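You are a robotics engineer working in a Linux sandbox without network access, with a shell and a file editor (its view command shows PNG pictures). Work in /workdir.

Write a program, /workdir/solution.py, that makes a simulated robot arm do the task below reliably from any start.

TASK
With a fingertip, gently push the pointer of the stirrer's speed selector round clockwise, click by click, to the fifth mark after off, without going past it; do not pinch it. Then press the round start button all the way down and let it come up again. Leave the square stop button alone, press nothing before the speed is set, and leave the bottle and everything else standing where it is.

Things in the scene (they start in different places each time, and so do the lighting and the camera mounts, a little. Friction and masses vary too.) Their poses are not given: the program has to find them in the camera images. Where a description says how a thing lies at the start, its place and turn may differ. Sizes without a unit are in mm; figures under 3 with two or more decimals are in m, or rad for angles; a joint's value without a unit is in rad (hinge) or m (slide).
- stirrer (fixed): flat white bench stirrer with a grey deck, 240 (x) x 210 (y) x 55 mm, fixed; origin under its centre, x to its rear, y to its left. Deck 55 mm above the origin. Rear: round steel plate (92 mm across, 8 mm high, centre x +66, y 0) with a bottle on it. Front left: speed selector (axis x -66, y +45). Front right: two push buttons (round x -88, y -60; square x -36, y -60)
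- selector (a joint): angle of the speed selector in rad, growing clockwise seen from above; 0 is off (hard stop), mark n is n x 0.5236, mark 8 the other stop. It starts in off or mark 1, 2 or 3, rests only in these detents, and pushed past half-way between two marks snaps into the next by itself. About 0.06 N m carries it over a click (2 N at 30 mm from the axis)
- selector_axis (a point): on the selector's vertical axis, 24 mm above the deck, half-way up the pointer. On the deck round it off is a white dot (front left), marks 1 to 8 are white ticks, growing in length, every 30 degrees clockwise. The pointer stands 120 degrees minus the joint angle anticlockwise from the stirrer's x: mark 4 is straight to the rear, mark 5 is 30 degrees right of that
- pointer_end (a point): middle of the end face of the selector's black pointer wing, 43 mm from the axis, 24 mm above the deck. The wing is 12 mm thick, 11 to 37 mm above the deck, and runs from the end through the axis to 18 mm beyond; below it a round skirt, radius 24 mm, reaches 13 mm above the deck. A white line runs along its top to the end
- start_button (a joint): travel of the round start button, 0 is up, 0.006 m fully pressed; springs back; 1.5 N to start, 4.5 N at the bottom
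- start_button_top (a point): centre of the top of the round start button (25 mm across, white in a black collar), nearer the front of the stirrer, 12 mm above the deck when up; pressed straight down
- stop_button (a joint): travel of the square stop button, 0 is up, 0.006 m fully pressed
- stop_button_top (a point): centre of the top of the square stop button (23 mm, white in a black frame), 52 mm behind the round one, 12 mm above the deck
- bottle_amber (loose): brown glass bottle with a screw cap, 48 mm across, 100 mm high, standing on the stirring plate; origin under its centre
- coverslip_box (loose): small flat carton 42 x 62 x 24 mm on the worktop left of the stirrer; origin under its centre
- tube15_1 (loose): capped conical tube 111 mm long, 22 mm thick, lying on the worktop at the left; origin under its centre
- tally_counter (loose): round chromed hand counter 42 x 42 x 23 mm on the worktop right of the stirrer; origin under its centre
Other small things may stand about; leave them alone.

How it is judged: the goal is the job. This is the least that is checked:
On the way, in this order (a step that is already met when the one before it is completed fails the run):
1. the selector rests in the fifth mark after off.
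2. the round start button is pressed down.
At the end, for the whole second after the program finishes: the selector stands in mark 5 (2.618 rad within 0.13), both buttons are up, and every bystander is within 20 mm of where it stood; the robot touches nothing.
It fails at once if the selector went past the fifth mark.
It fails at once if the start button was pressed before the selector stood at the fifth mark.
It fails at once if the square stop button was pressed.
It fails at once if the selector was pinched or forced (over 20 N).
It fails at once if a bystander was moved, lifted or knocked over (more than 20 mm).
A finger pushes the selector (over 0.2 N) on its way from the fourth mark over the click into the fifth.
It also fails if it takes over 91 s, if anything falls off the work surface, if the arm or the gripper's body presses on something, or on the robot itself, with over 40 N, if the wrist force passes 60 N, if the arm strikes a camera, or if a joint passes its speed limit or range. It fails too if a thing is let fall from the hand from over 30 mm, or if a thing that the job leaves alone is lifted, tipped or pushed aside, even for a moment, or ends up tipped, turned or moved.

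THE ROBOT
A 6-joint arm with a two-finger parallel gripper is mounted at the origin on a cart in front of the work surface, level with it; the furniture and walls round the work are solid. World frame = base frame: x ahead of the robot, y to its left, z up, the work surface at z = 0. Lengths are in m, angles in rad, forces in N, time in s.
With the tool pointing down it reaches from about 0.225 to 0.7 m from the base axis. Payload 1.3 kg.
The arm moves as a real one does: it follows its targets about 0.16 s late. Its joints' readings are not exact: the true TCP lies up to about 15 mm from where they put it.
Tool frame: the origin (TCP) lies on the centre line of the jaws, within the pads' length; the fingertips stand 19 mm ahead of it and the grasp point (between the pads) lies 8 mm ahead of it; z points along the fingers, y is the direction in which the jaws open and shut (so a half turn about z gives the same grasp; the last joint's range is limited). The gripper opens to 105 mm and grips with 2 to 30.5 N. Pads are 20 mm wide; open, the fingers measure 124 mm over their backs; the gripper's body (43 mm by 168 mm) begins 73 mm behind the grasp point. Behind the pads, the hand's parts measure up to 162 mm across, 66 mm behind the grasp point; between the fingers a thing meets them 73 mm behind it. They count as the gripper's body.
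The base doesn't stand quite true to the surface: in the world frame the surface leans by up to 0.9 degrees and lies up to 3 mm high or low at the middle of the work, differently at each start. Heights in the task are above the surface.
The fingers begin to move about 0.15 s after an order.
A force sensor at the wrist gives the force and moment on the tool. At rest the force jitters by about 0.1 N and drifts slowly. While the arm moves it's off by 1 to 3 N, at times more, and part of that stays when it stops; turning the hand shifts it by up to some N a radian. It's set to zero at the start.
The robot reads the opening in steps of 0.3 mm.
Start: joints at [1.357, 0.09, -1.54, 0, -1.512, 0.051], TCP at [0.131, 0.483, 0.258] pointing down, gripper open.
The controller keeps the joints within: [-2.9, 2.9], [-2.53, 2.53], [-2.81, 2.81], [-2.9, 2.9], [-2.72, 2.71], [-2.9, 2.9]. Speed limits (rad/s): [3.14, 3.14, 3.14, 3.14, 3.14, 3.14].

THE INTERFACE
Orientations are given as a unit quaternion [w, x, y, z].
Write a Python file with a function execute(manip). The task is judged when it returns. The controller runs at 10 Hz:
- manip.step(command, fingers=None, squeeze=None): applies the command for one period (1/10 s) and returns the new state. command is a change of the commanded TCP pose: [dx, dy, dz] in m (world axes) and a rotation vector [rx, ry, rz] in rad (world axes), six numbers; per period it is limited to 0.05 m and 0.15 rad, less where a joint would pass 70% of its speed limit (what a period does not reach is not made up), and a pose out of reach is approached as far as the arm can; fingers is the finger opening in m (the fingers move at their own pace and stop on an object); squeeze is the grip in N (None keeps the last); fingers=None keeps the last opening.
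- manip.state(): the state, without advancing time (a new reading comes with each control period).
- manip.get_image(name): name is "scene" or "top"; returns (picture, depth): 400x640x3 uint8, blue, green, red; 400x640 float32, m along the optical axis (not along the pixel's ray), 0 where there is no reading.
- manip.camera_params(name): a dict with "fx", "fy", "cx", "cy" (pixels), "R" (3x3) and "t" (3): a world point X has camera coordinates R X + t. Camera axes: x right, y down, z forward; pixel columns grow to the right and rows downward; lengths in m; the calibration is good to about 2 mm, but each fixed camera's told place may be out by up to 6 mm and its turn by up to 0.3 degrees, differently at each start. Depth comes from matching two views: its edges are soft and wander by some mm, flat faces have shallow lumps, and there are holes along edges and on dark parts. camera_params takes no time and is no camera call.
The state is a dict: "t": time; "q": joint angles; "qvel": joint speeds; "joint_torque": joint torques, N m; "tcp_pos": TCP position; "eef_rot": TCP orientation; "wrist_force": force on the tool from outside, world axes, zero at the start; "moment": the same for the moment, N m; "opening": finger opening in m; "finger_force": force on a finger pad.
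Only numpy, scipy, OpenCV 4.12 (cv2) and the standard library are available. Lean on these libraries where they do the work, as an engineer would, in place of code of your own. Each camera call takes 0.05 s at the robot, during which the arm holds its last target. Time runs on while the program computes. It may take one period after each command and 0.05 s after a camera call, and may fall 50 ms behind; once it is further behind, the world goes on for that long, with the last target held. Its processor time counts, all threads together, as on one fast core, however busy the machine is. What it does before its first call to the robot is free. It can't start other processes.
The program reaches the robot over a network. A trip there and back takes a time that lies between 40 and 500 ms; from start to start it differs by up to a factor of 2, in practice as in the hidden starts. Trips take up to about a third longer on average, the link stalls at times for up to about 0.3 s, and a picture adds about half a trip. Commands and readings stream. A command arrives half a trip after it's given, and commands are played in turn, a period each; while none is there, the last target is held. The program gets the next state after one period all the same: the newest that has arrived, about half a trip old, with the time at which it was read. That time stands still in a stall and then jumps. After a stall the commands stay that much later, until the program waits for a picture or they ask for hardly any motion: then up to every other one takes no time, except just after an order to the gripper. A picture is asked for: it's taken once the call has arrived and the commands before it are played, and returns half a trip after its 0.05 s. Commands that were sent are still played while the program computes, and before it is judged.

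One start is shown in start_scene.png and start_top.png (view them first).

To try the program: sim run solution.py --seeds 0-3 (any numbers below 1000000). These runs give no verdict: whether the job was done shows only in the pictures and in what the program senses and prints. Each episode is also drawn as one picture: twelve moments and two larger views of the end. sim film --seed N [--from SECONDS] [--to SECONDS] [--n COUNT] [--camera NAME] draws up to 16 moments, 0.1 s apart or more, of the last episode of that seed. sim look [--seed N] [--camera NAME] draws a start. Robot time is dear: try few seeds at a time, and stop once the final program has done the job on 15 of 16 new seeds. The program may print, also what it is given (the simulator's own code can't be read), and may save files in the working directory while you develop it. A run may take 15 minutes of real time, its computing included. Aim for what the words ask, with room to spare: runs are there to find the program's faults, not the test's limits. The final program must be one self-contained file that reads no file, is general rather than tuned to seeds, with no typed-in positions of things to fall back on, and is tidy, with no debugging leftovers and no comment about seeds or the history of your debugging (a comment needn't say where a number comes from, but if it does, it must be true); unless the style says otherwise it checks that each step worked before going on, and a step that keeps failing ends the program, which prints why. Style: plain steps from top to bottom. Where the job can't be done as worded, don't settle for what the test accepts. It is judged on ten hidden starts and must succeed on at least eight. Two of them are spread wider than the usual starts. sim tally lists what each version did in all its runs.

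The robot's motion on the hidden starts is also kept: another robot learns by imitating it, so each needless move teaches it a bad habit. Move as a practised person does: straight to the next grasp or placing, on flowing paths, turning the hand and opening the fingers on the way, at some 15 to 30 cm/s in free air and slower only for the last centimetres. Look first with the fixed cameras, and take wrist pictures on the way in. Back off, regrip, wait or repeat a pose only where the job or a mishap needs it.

View /workdir/start_scene.png

View /workdir/start_top.png

```bash
cd /workdir; ls -la; sim --help; nproc; python3 -c "import cv2,scipy;print(cv2.__version__,scipy.__version__)"
```

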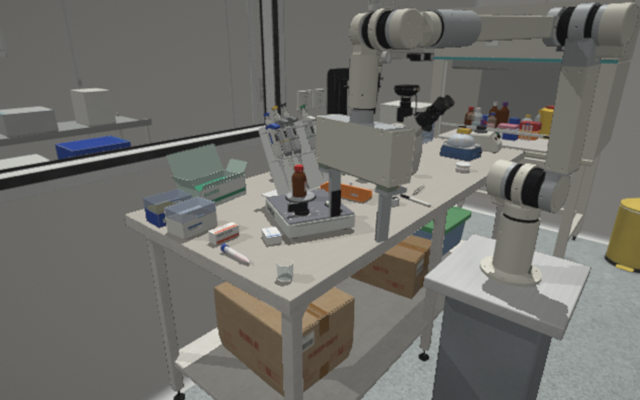

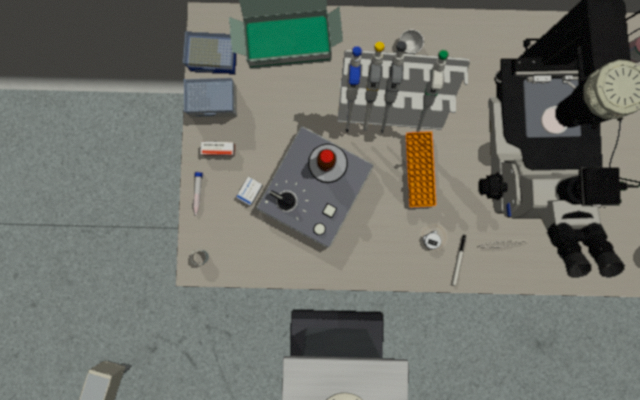

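```text
total 664
drwxr-xr-x  3 agent agent   4096 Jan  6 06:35 .
drwxr-xr-x 23 root  root    4096 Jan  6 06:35 ..
drwxr-xr-x  2 agent agent   4096 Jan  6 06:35 pics
-rw-r--r--  1 agent agent 308253 Jan  1  1970 start_scene.png
-rw-r--r--  1 agent agent 352586 Jan  1  1970 start_top.png
usage: sim [-h] {run,look,film,tally} ...

positional arguments:
  {run,look,film,tally}

options:
  -h, --help            show this help message and exit
4
4.12.0 1.16.1
```

```bash
cd /workdir; sim run --help; sim look --help; sim film --help; ls pics
mkdir -p d
cat > grab.py <<'E'
import numpy as np, pickle, time, os
def execute(manip):
    s=manip.state(); print(s)
    out={'state':s}
    for n in ('top','scene'):
        out[n]=[manip.get_image(n) for _ in range(3)]
        out[n+'_p']=manip.camera_params(n)
        print(manip.state()['t'])
    print(out['top_p'],out['scene_p'])
    k=0
    while os.path.exists(f'/workdir/d/g{k}.pkl'): k+=1
    pickle.dump(out,open(f'/workdir/d/g{k}.pkl','wb'))
E
sim run grab.py --seeds 0-1
```

```text
usage: sim run [-h] [--seeds SEEDS] [--film] program

positional arguments:
  program

options:
  -h, --help     show this help message and exit
  --seeds SEEDS
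  --film
usage: sim look [-h] [--seed SEED] [--camera CAMERA]

options:
  -h, --help       show this help message and exit
  --seed SEED
  --camera CAMERA
usage: sim film [-h] [--seed SEED] [--from START] [--to STOP] [--n N]
                [--camera CAMERA]

options:
  -h, --help       show this help message and exit
  --seed SEED
  --from START
  --to STOP
  --n N
  --camera CAMERA
seed 0: ran (3.88 s)
  peaks (forces smoothed over 0.04 s; joint_speed as a share of its limit): {'wrist_N': 0.01, 'joint_speed': 0.0}
  printed:
    {'t': 0.0, 'q': array([ 1.35649521e+00,  9.09416979e-02, -1.54187623e+00,  1.17036421e-04,
           -1.51150216e+00,  5.04856795e-02]), 'qvel': array([ 0.00183675, -0.00106966, -0.00239706, -0.00121817, -0.00278763,
            0.00011238]), 'joint_torque': array([ 1.02665817e-02, -1.17649876e+01,  8.26424887e+00, -3.55377045e-01,
            3.41808908e-03,  1.04831896e-02]), 'tcp_pos': array([0.13068784, 0.48197679, 0.25620479]), 'eef_rot': array([ 0.00083762,  0.79426318,  0.60757233, -0.00107774]), 'wrist_force': array([0., 0., 0.]), 'moment': array([-5.46733843e-05, -7.69271984e-04,  4.65340623e-04]), 'finger_force': 0.0, 'opening': 0.10513800000000001}
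    1.1167
    2.4667
    {'fx': 534.7047442283183, 'fy': 534.7047442283183, 'cx': 321.35871581952495, 'cy': 195.5796452715607, 'R': array([[ 0.00268955, -0.99997282, -0.0068655 ],
           [-0.99873917, -0.00234194, -0.05014571],
           [ 0.05012827,  0.00699171, -0.99871831]]), 't': array([0.10484278, 0.55745776, 1.36505202])} {'fx': 405.426822854134, 'fy': 405.426822854134, 'cx': 320.87515908767193, 'cy': 202.08563613676367, 'R': array([[-0.778509  , -0.62692197, -0.02987597],
           [-0.19943841,  0.29223444, -0.93531992],
           [ 0.5951034 , -0.72219656, -0.35253947]]), 't': array([0.45313244, 0.15035552, 0.97212459])}
seed 1: ran (3.19 s)
  peaks (forces smoothed over 0.04 s; joint_speed as a share of its limit): {'wrist_N': 0.02, 'joint_speed': 0.0}
  printed:
    {'t': 0.0, 'q': array([ 1.35651010e+00,  9.09479011e-02, -1.54189100e+00,  1.15208624e-04,
           -1.51150488e+00,  5.05034009e-02]), 'qvel': array([-0.00063848,  0.00034705, -0.00209467, -0.0002818 ,  0.00333506,
            0.00268003]), 'joint_torque': array([-0.09266655, -9.13462936,  8.2969784 , -0.36500699,  0.04636145,
            0.02443003]), 'tcp_pos': array([0.1306801 , 0.48197388, 0.25619484]), 'eef_rot': array([ 0.000846  ,  0.79426399,  0.60757124, -0.00108617]), 'wrist_force': array([0., 0., 0.]), 'moment': array([0.0089163 , 0.00594386, 0.00335976]), 'finger_force': 0.0, 'opening': 0.10513800000000001}
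    0.875
    1.8083
    {'fx': 534.7047442283183, 'fy': 534.7047442283183, 'cx': 321.35871581952495, 'cy': 195.5796452715607, 'R': array([[-0.01923153, -0.99978963,  0.00713037],
           [-0.99972532,  0.01913376, -0.01353484],
           [ 0.01339557, -0.00738871, -0.99988298]]), 't': array([0.09847766, 0.52138232, 1.37896136])} {'fx': 405.426822854134, 'fy': 405.426822854134, 'cx': 320.87515908767193, 'cy': 202.08563613676367, 'R': array([[-0.75669632, -0.65374599,  0.00518248],
           [-0.23694048,  0.26684788, -0.93415813],
           [ 0.6093192 , -0.70810196, -0.35682169]]), 't': array([0.49700613, 0.16620966, 0.96673796])}
2 run
```

```bash
cd /workdir; ls pics d; cat > v.py <<'E'
import pickle,numpy as np,cv2,sys
def cloud(d,p):
    v,u=np.mgrid[:400,:640]
    c=np.stack([(u-p['cx'])/p['fx']*d,(v-p['cy'])/p['fy']*d,d],-1)
    return (c-p['t'])@p['R']
for k in (0,1):
    g=pickle.load(open(f'd/g{k}.pkl','rb'))
    rows=[]
    for n in ('top','scene'):
        im,d=g[n][0]; p=g[n+'_p']; X=cloud(d,p)
        print(n,-p['R'].T@p['t'], np.nanstd((g[n][0][1]-g[n][1][1])[(d>0)&(g[n][1][1]>0)]), np.median(np.abs(g[n][0][1]-g[n][1][1])))
        z=cv2.applyColorMap(np.clip((X[...,2]+.01)/.12*255,0,255).astype(np.uint8),cv2.COLORMAP_TURBO); z[d==0]=0
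        sl=(slice(110,270),slice(230,390)) if n=='top' else (slice(120,280),slice(230,390))
        rows.append(np.hstack([cv2.resize(a[sl],None,fx=4.5,fy=4.5,interpolation=cv2.INTER_CUBIC if a is im else cv2.INTER_NEAREST) for a in (im,z)]))
    cv2.imwrite(f'd/v{k}.png',np.vstack(rows))
E
python3 v.py
```

View /workdir/d/v0.png

View /workdir/d/v1.png

```text
d:
g0.pkl
g1.pkl

pics:
top [0.50466102 0.09866968 1.38515463] 0.008994414 0.0047377944
scene [-0.17358749  0.96511211  0.49764346] 0.011944357 0.003911257
top [0.48804523 0.09660142 1.39197636] 0.008668537 0.0047875047
scene [-0.19576029  0.94220466  0.49688057] 0.012801434 0.0039811134
```

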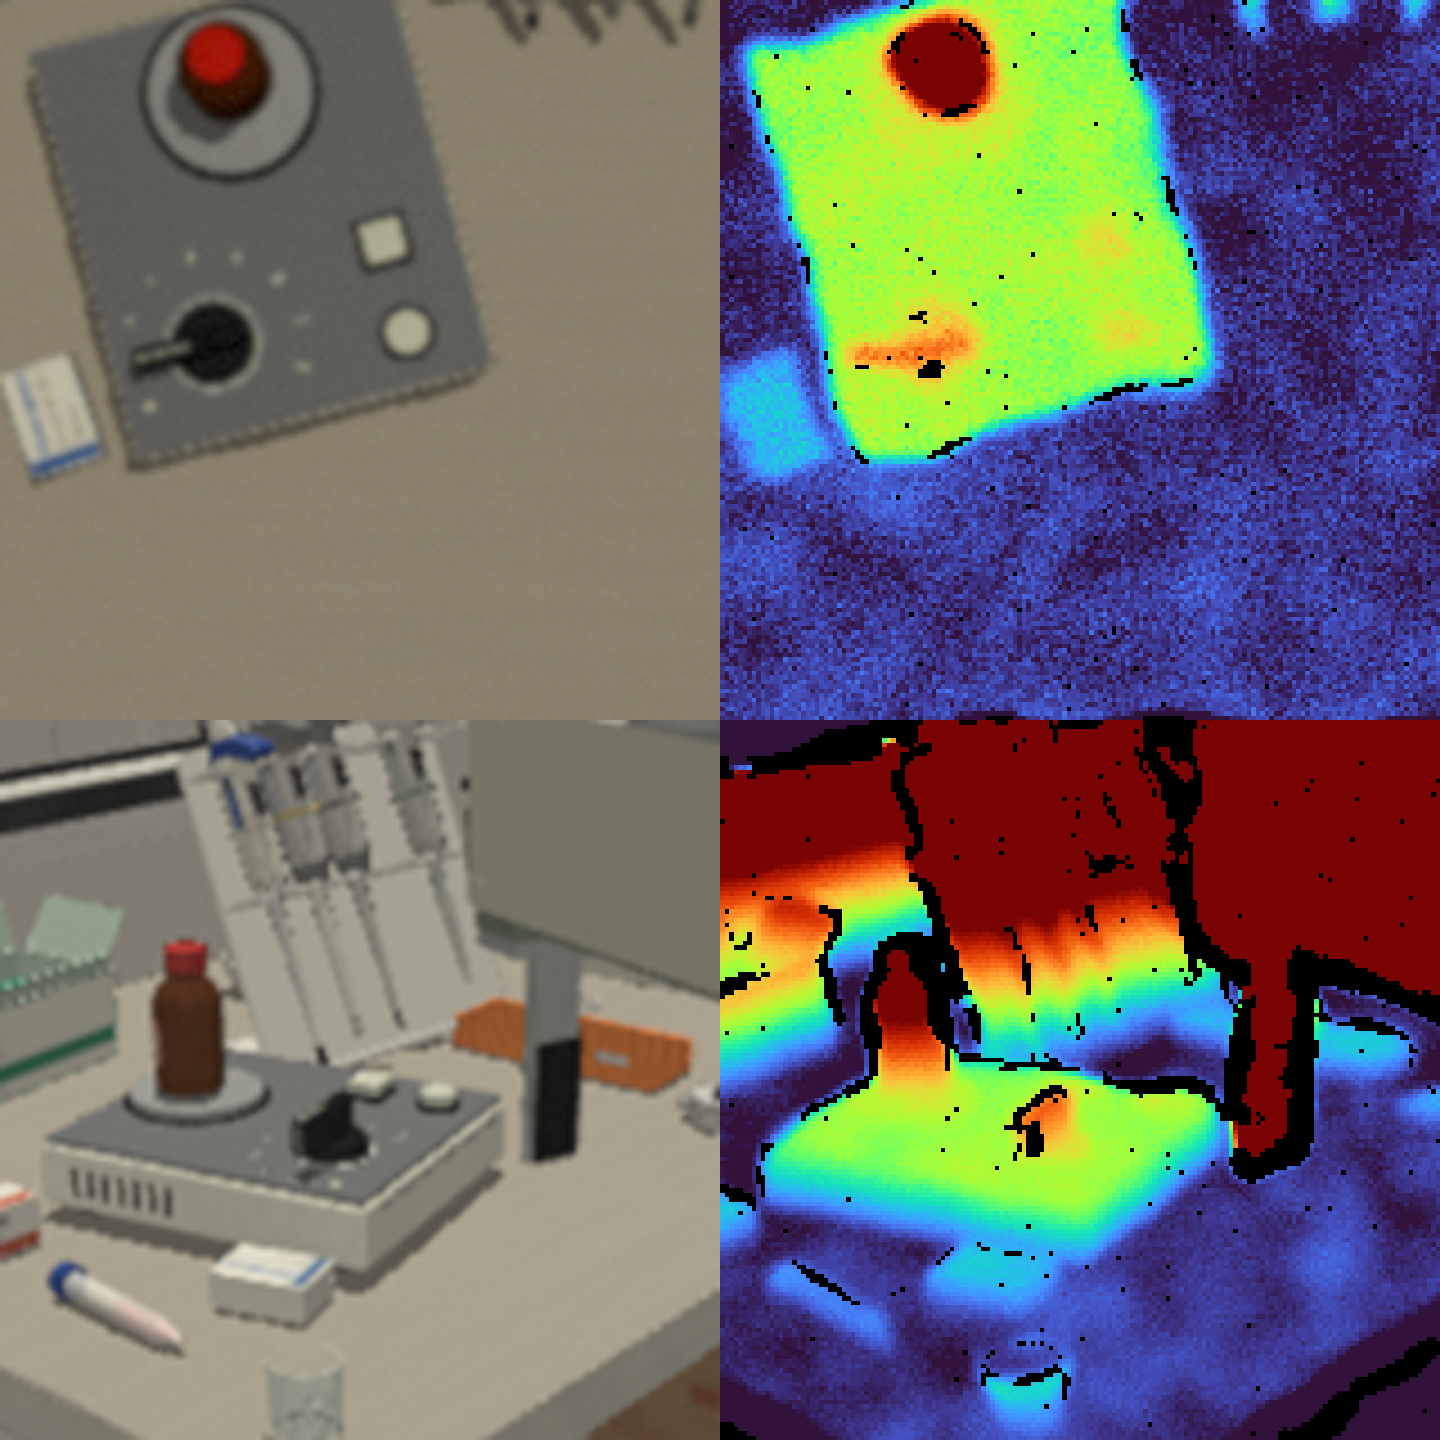

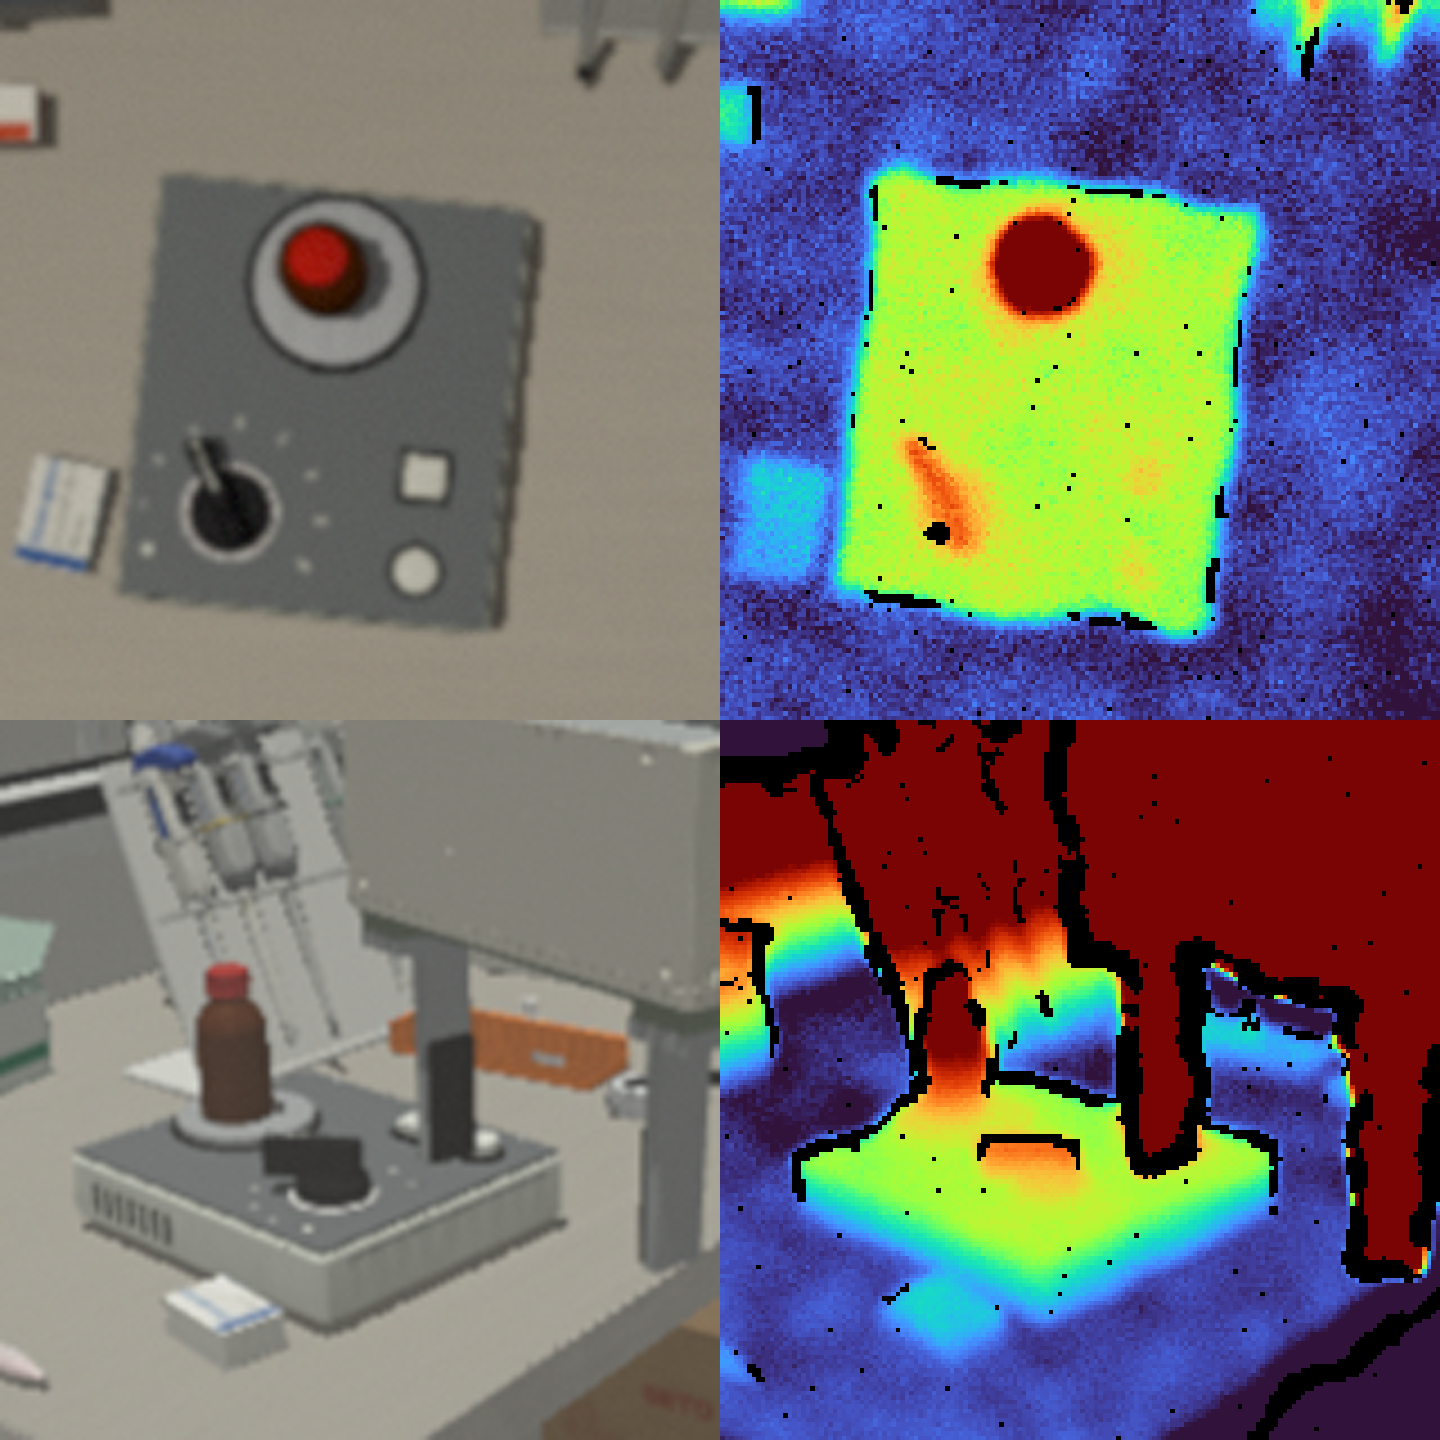

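```bash
cd /workdir; cat > coarse.py <<'E'
import numpy as np, cv2
def cloud(d,p):
    v,u=np.mgrid[:400,:640]
    c=np.stack([(u-p['cx'])/p['fx']*d,(v-p['cy'])/p['fy']*d,d],-1)
    return (c-p['t'])@p['R']
def project(X,p):
    c=np.asarray(X)@p['R'].T+p['t']
    return np.stack([c[...,0]/c[...,2]*p['fx']+p['cx'],c[...,1]/c[...,2]*p['fy']+p['cy']],-1)
def coarse(im,d,p):
    X=cloud(d,p); z=cv2.medianBlur(np.where(d>0,X[...,2],-1).astype(np.float32),5)
    m=((z>.035)&(z<.2)).astype(np.uint8)
    m=cv2.morphologyEx(m,cv2.MORPH_OPEN,cv2.getStructuringElement(cv2.MORPH_ELLIPSE,(31,31)))
    n,lab=cv2.connectedComponents(m); best=None
    for i in range(1,n):
        P=X[(lab==i)&(abs(z-.055)<.02)&(d>0)]
        if len(P)<500: continue
        c,s,a=cv2.minAreaRect(P[:,:2].astype(np.float32))
        e=abs(max(s)-.24)+abs(min(s)-.21)+abs(len(P)-7400)/7400*.1
        if s[0]<s[1]: a+=90
        a=(a+90)%180-90
        if best is None or e<best[0]: best=(e,np.r_[c,np.median(P[:,2])],np.radians(a),s,len(P))
    return best
E
cat > grab2.py <<'E'
import numpy as np, pickle, os, sys
from scipy.spatial.transform import Rotation as Rot
E
cat coarse.py >> grab2.py
cat >> grab2.py <<'E'
def execute(manip):
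    s=manip.state(); out={'shots':[],'log':[]}
    for n in ('top','scene'):
        out[n]=[manip.get_image(n)]; out[n+'_p']=manip.camera_params(n)
    e,c,yaw,sz,_=coarse(*out['top'][0],out['top_p']); print(e,c,yaw,sz)
    R=Rot.from_euler('z',yaw)
    cur=[s['tcp_pos'].copy(),Rot.from_quat(s['eef_rot'],scalar_first=True)]
    def go(p,y,T):
        Rt=Rot.from_euler('z',y)*Rot.from_euler('x',np.pi)
        dp=p-cur[0]; dr=(Rt*cur[1].inv()).as_rotvec(); u=np.linspace(0,1,int(T*10)+1); u=np.diff(u**3*(10-15*u+6*u*u))
        for k in list(u)+[0]*5:
            out['log'].append(manip.step(np.r_[dp*k,dr*k],fingers=0.0))
        cur[:]=[p,Rt]
        sh={n:manip.get_image(n) for n in ('top','scene')}; sh['state']=manip.step(np.zeros(6)); sh['cmd']=(p,y); out['shots'].append(sh)
        print(sh['state']['t'],sh['state']['tcp_pos']-p,sh['state']['wrist_force'],sh['state']['q'],sh['state']['opening'])
    # near the scene camera: shape of the hand
    go(np.array([.13,.56,.26]),np.radians(130),1.5)
    go(np.array([.13,.56,.26]),np.radians(40),1.5)
    for (x,y,a) in [(-.1,.06,65),(-.065,.085,20),(-.04,.07,0),(-.088,-.06,-37)]:
        go(c+R.apply([x,y,.085]),yaw+np.radians(a),3 if a==65 else 1.2)
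    k=0
    while os.path.exists(f'/workdir/d/h{k}.pkl'): k+=1
    pickle.dump(out,open(f'/workdir/d/h{k}.pkl','wb'))
E
python3 -c "
from coarse import *;import pickle
for k in (0,1):
    g=pickle.load(open(f'd/g{k}.pkl','rb'));print(coarse(*g['top'][0],g['top_p']))
"; sim run grab2.py --seeds 2-3; ls pics
```

```text
(0.021438409251135732, array([0.62534469, 0.17132212, 0.05069822]), np.float64(0.2621979465010366), (0.2381751984357834, 0.20565666258335114), 6270)
(0.02142955748454946, array([0.54968494, 0.15547846, 0.05366096]), np.float64(-0.10560938408180075), (0.21259784698486328, 0.2440614402294159), 6307)
seed 2: ran (20.46 s)
  peaks (forces smoothed over 0.04 s; joint_speed as a share of its limit): {'wrist_N': 0.54, 'joint_speed': 0.48}
  printed:
    0.02636266457712328 [0.53344214 0.14723499 0.05293565] 0.022495234868762544 (0.23442861437797546, 0.21169668436050415)
    3.6083 [0.0001593  0.00060582 0.00130283] [ 0.07060799 -0.13866419  0.06618353] [ 1.3855324   0.32218604 -1.26654686  0.00212881 -1.55112843 -0.88346557] 0.000594
    6.55 [0.00021807 0.00091669 0.00142656] [-0.00576502 -0.18916804  0.10998167] [ 1.38713114e+00  3.22181827e-01 -1.26654918e+00 -1.33905627e-03
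     -1.55009293e+00  5.27560146e-01] 0.000594
    11.0 [0.00016793 0.00060214 0.00130418] [-0.07905722  0.01145409 -0.06793892] [ 0.49550954  0.09225304 -1.79409664  0.00211939 -1.25339097 -0.82360621] 0.000594
    13.5917 [0.00016063 0.00061784 0.00129524] [-0.25895603 -0.42170063 -0.00159757] [ 5.08634647e-01  2.15609221e-01 -1.65704916e+00  1.21437516e-04
     -1.26618688e+00 -2.44377391e-02] 0.000594
    16.25 [0.00016603 0.00060144 0.00129601] [-0.29273774  0.06409059  0.08498478] [ 4.62521918e-01  2.64746247e-01 -1.59943667e+00 -7.71281535e-04
     -1.27477770e+00  2.78820728e-01] 0.000594
    18.9167 [0.00016668 0.00060727 0.00130473] [-0.13365832  0.07517943  0.11230349] [ 2.46292339e-01  2.14281784e-02 -1.86817420e+00 -1.83388061e-03
     -1.24989637e+00  7.08724625e-01] 0.000594
seed 3: ran (19.24 s)
  peaks (forces smoothed over 0.04 s; joint_speed as a share of its limit): {'wrist_N': 0.38, 'joint_speed': 0.48}
  printed:
    0.013457119890161464 [0.52785289 0.07388163 0.0515464 ] 0.304237492270321 (0.24187473952770233, 0.20893113315105438)
    3.2417 [3.65620556e-05 1.02415669e-05 3.39850554e-04] [-0.11686382 -0.23511694 -0.23835112] [ 1.38632815e+00  3.21278261e-01 -1.26982608e+00  4.47832766e-04
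     -1.54997921e+00 -8.82633717e-01] 0.000594
    5.9833 [1.84013813e-05 2.27187826e-05 3.60428585e-04] [ 0.08473182 -0.10258946 -0.18303032] [ 1.38673751e+00  3.21295073e-01 -1.26982245e+00 -3.62381585e-04
     -1.54999271e+00  5.27151238e-01] 0.000594
    10.2417 [2.84307955e-05 2.59924749e-06 3.37226242e-04] [-0.19270447 -0.00996515 -0.14871684] [ 2.98186226e-01 -6.20004030e-02 -1.95544737e+00  6.47264161e-04
     -1.24789716e+00 -1.30221057e+00] 0.000594
    12.7083 [4.70622793e-05 1.23066684e-04 3.20501343e-04] [-0.04126431 -0.18368581 -0.34922886] [ 3.53162655e-01  4.20118239e-02 -1.85223879e+00  6.41433732e-04
     -1.24647102e+00 -4.61682228e-01] 0.000594
    15.3417 [2.39232874e-05 1.20194108e-05 3.33514764e-04] [-0.1899612  -0.05336105 -0.16763788] [ 3.19857724e-01  1.17346877e-01 -1.77250509e+00  4.33226385e-05
     -1.25107531e+00 -1.45816590e-01] 0.000594
    17.7667 [ 3.12445190e-05 -3.92290076e-05  3.44185886e-04] [ 0.0220725   0.13173859 -0.15235865] [ 3.37316705e-02  4.56466104e-02 -1.84851299e+00 -4.21570815e-04
     -1.24679634e+00  2.13894641e-01] 0.000594
seed 2 drawn, picture: /workdir/pics/film_4_2.png
seed 3 drawn, picture: /workdir/pics/film_4_3.png
2 run
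film_4_2.png
film_4_3.png
```

```bash
cd /workdir; cat > v2.py <<'E'
import pickle,numpy as np,cv2,sys
from coarse import *
for k in (0,1):
    g=pickle.load(open(f'd/h{k}.pkl','rb'))
    rows=[]
    for n in ('top','scene','scened'):
        row=[]
        for sh in g['shots'][2:]:
            nn=n.rstrip('d'); p=g[nn+'_p']; im,d=sh[nn]
            if n=='scened':
                dd=(sh['state']['tcp_pos']@p['R'].T+p['t'])[2]
                im=cv2.applyColorMap(np.clip((d-dd+.1)/.2*255,0,255).astype(np.uint8),cv2.COLORMAP_TURBO); im[d==0]=0
            u,v=project(sh['state']['tcp_pos']+[0,0,.03],p).astype(int)
            row.append(cv2.resize(im[v-62:v+63,u-62:u+63],None,fx=4,fy=4,interpolation=cv2.INTER_CUBIC))
        rows.append(np.hstack(row))
    cv2.imwrite(f'd/v{k}.png',np.vstack(rows))
g=pickle.load(open(f'd/h0.pkl','rb'));row=[]
for sh in g['shots'][:2]:
    u,v=project(sh['state']['tcp_pos']+[0,0,.06],g['scene_p']).astype(int)
    row.append(cv2.resize(sh['scene'][0][max(v-110,0):max(v-110,0)+220,u-110:u+110],None,fx=4,fy=4,interpolation=cv2.INTER_CUBIC))
cv2.imwrite('d/v2.png',np.hstack(row))
E
python3 v2.py
```

View /workdir/d/v0.png

View /workdir/d/v2.png

View /workdir/pics/film_4_3.png

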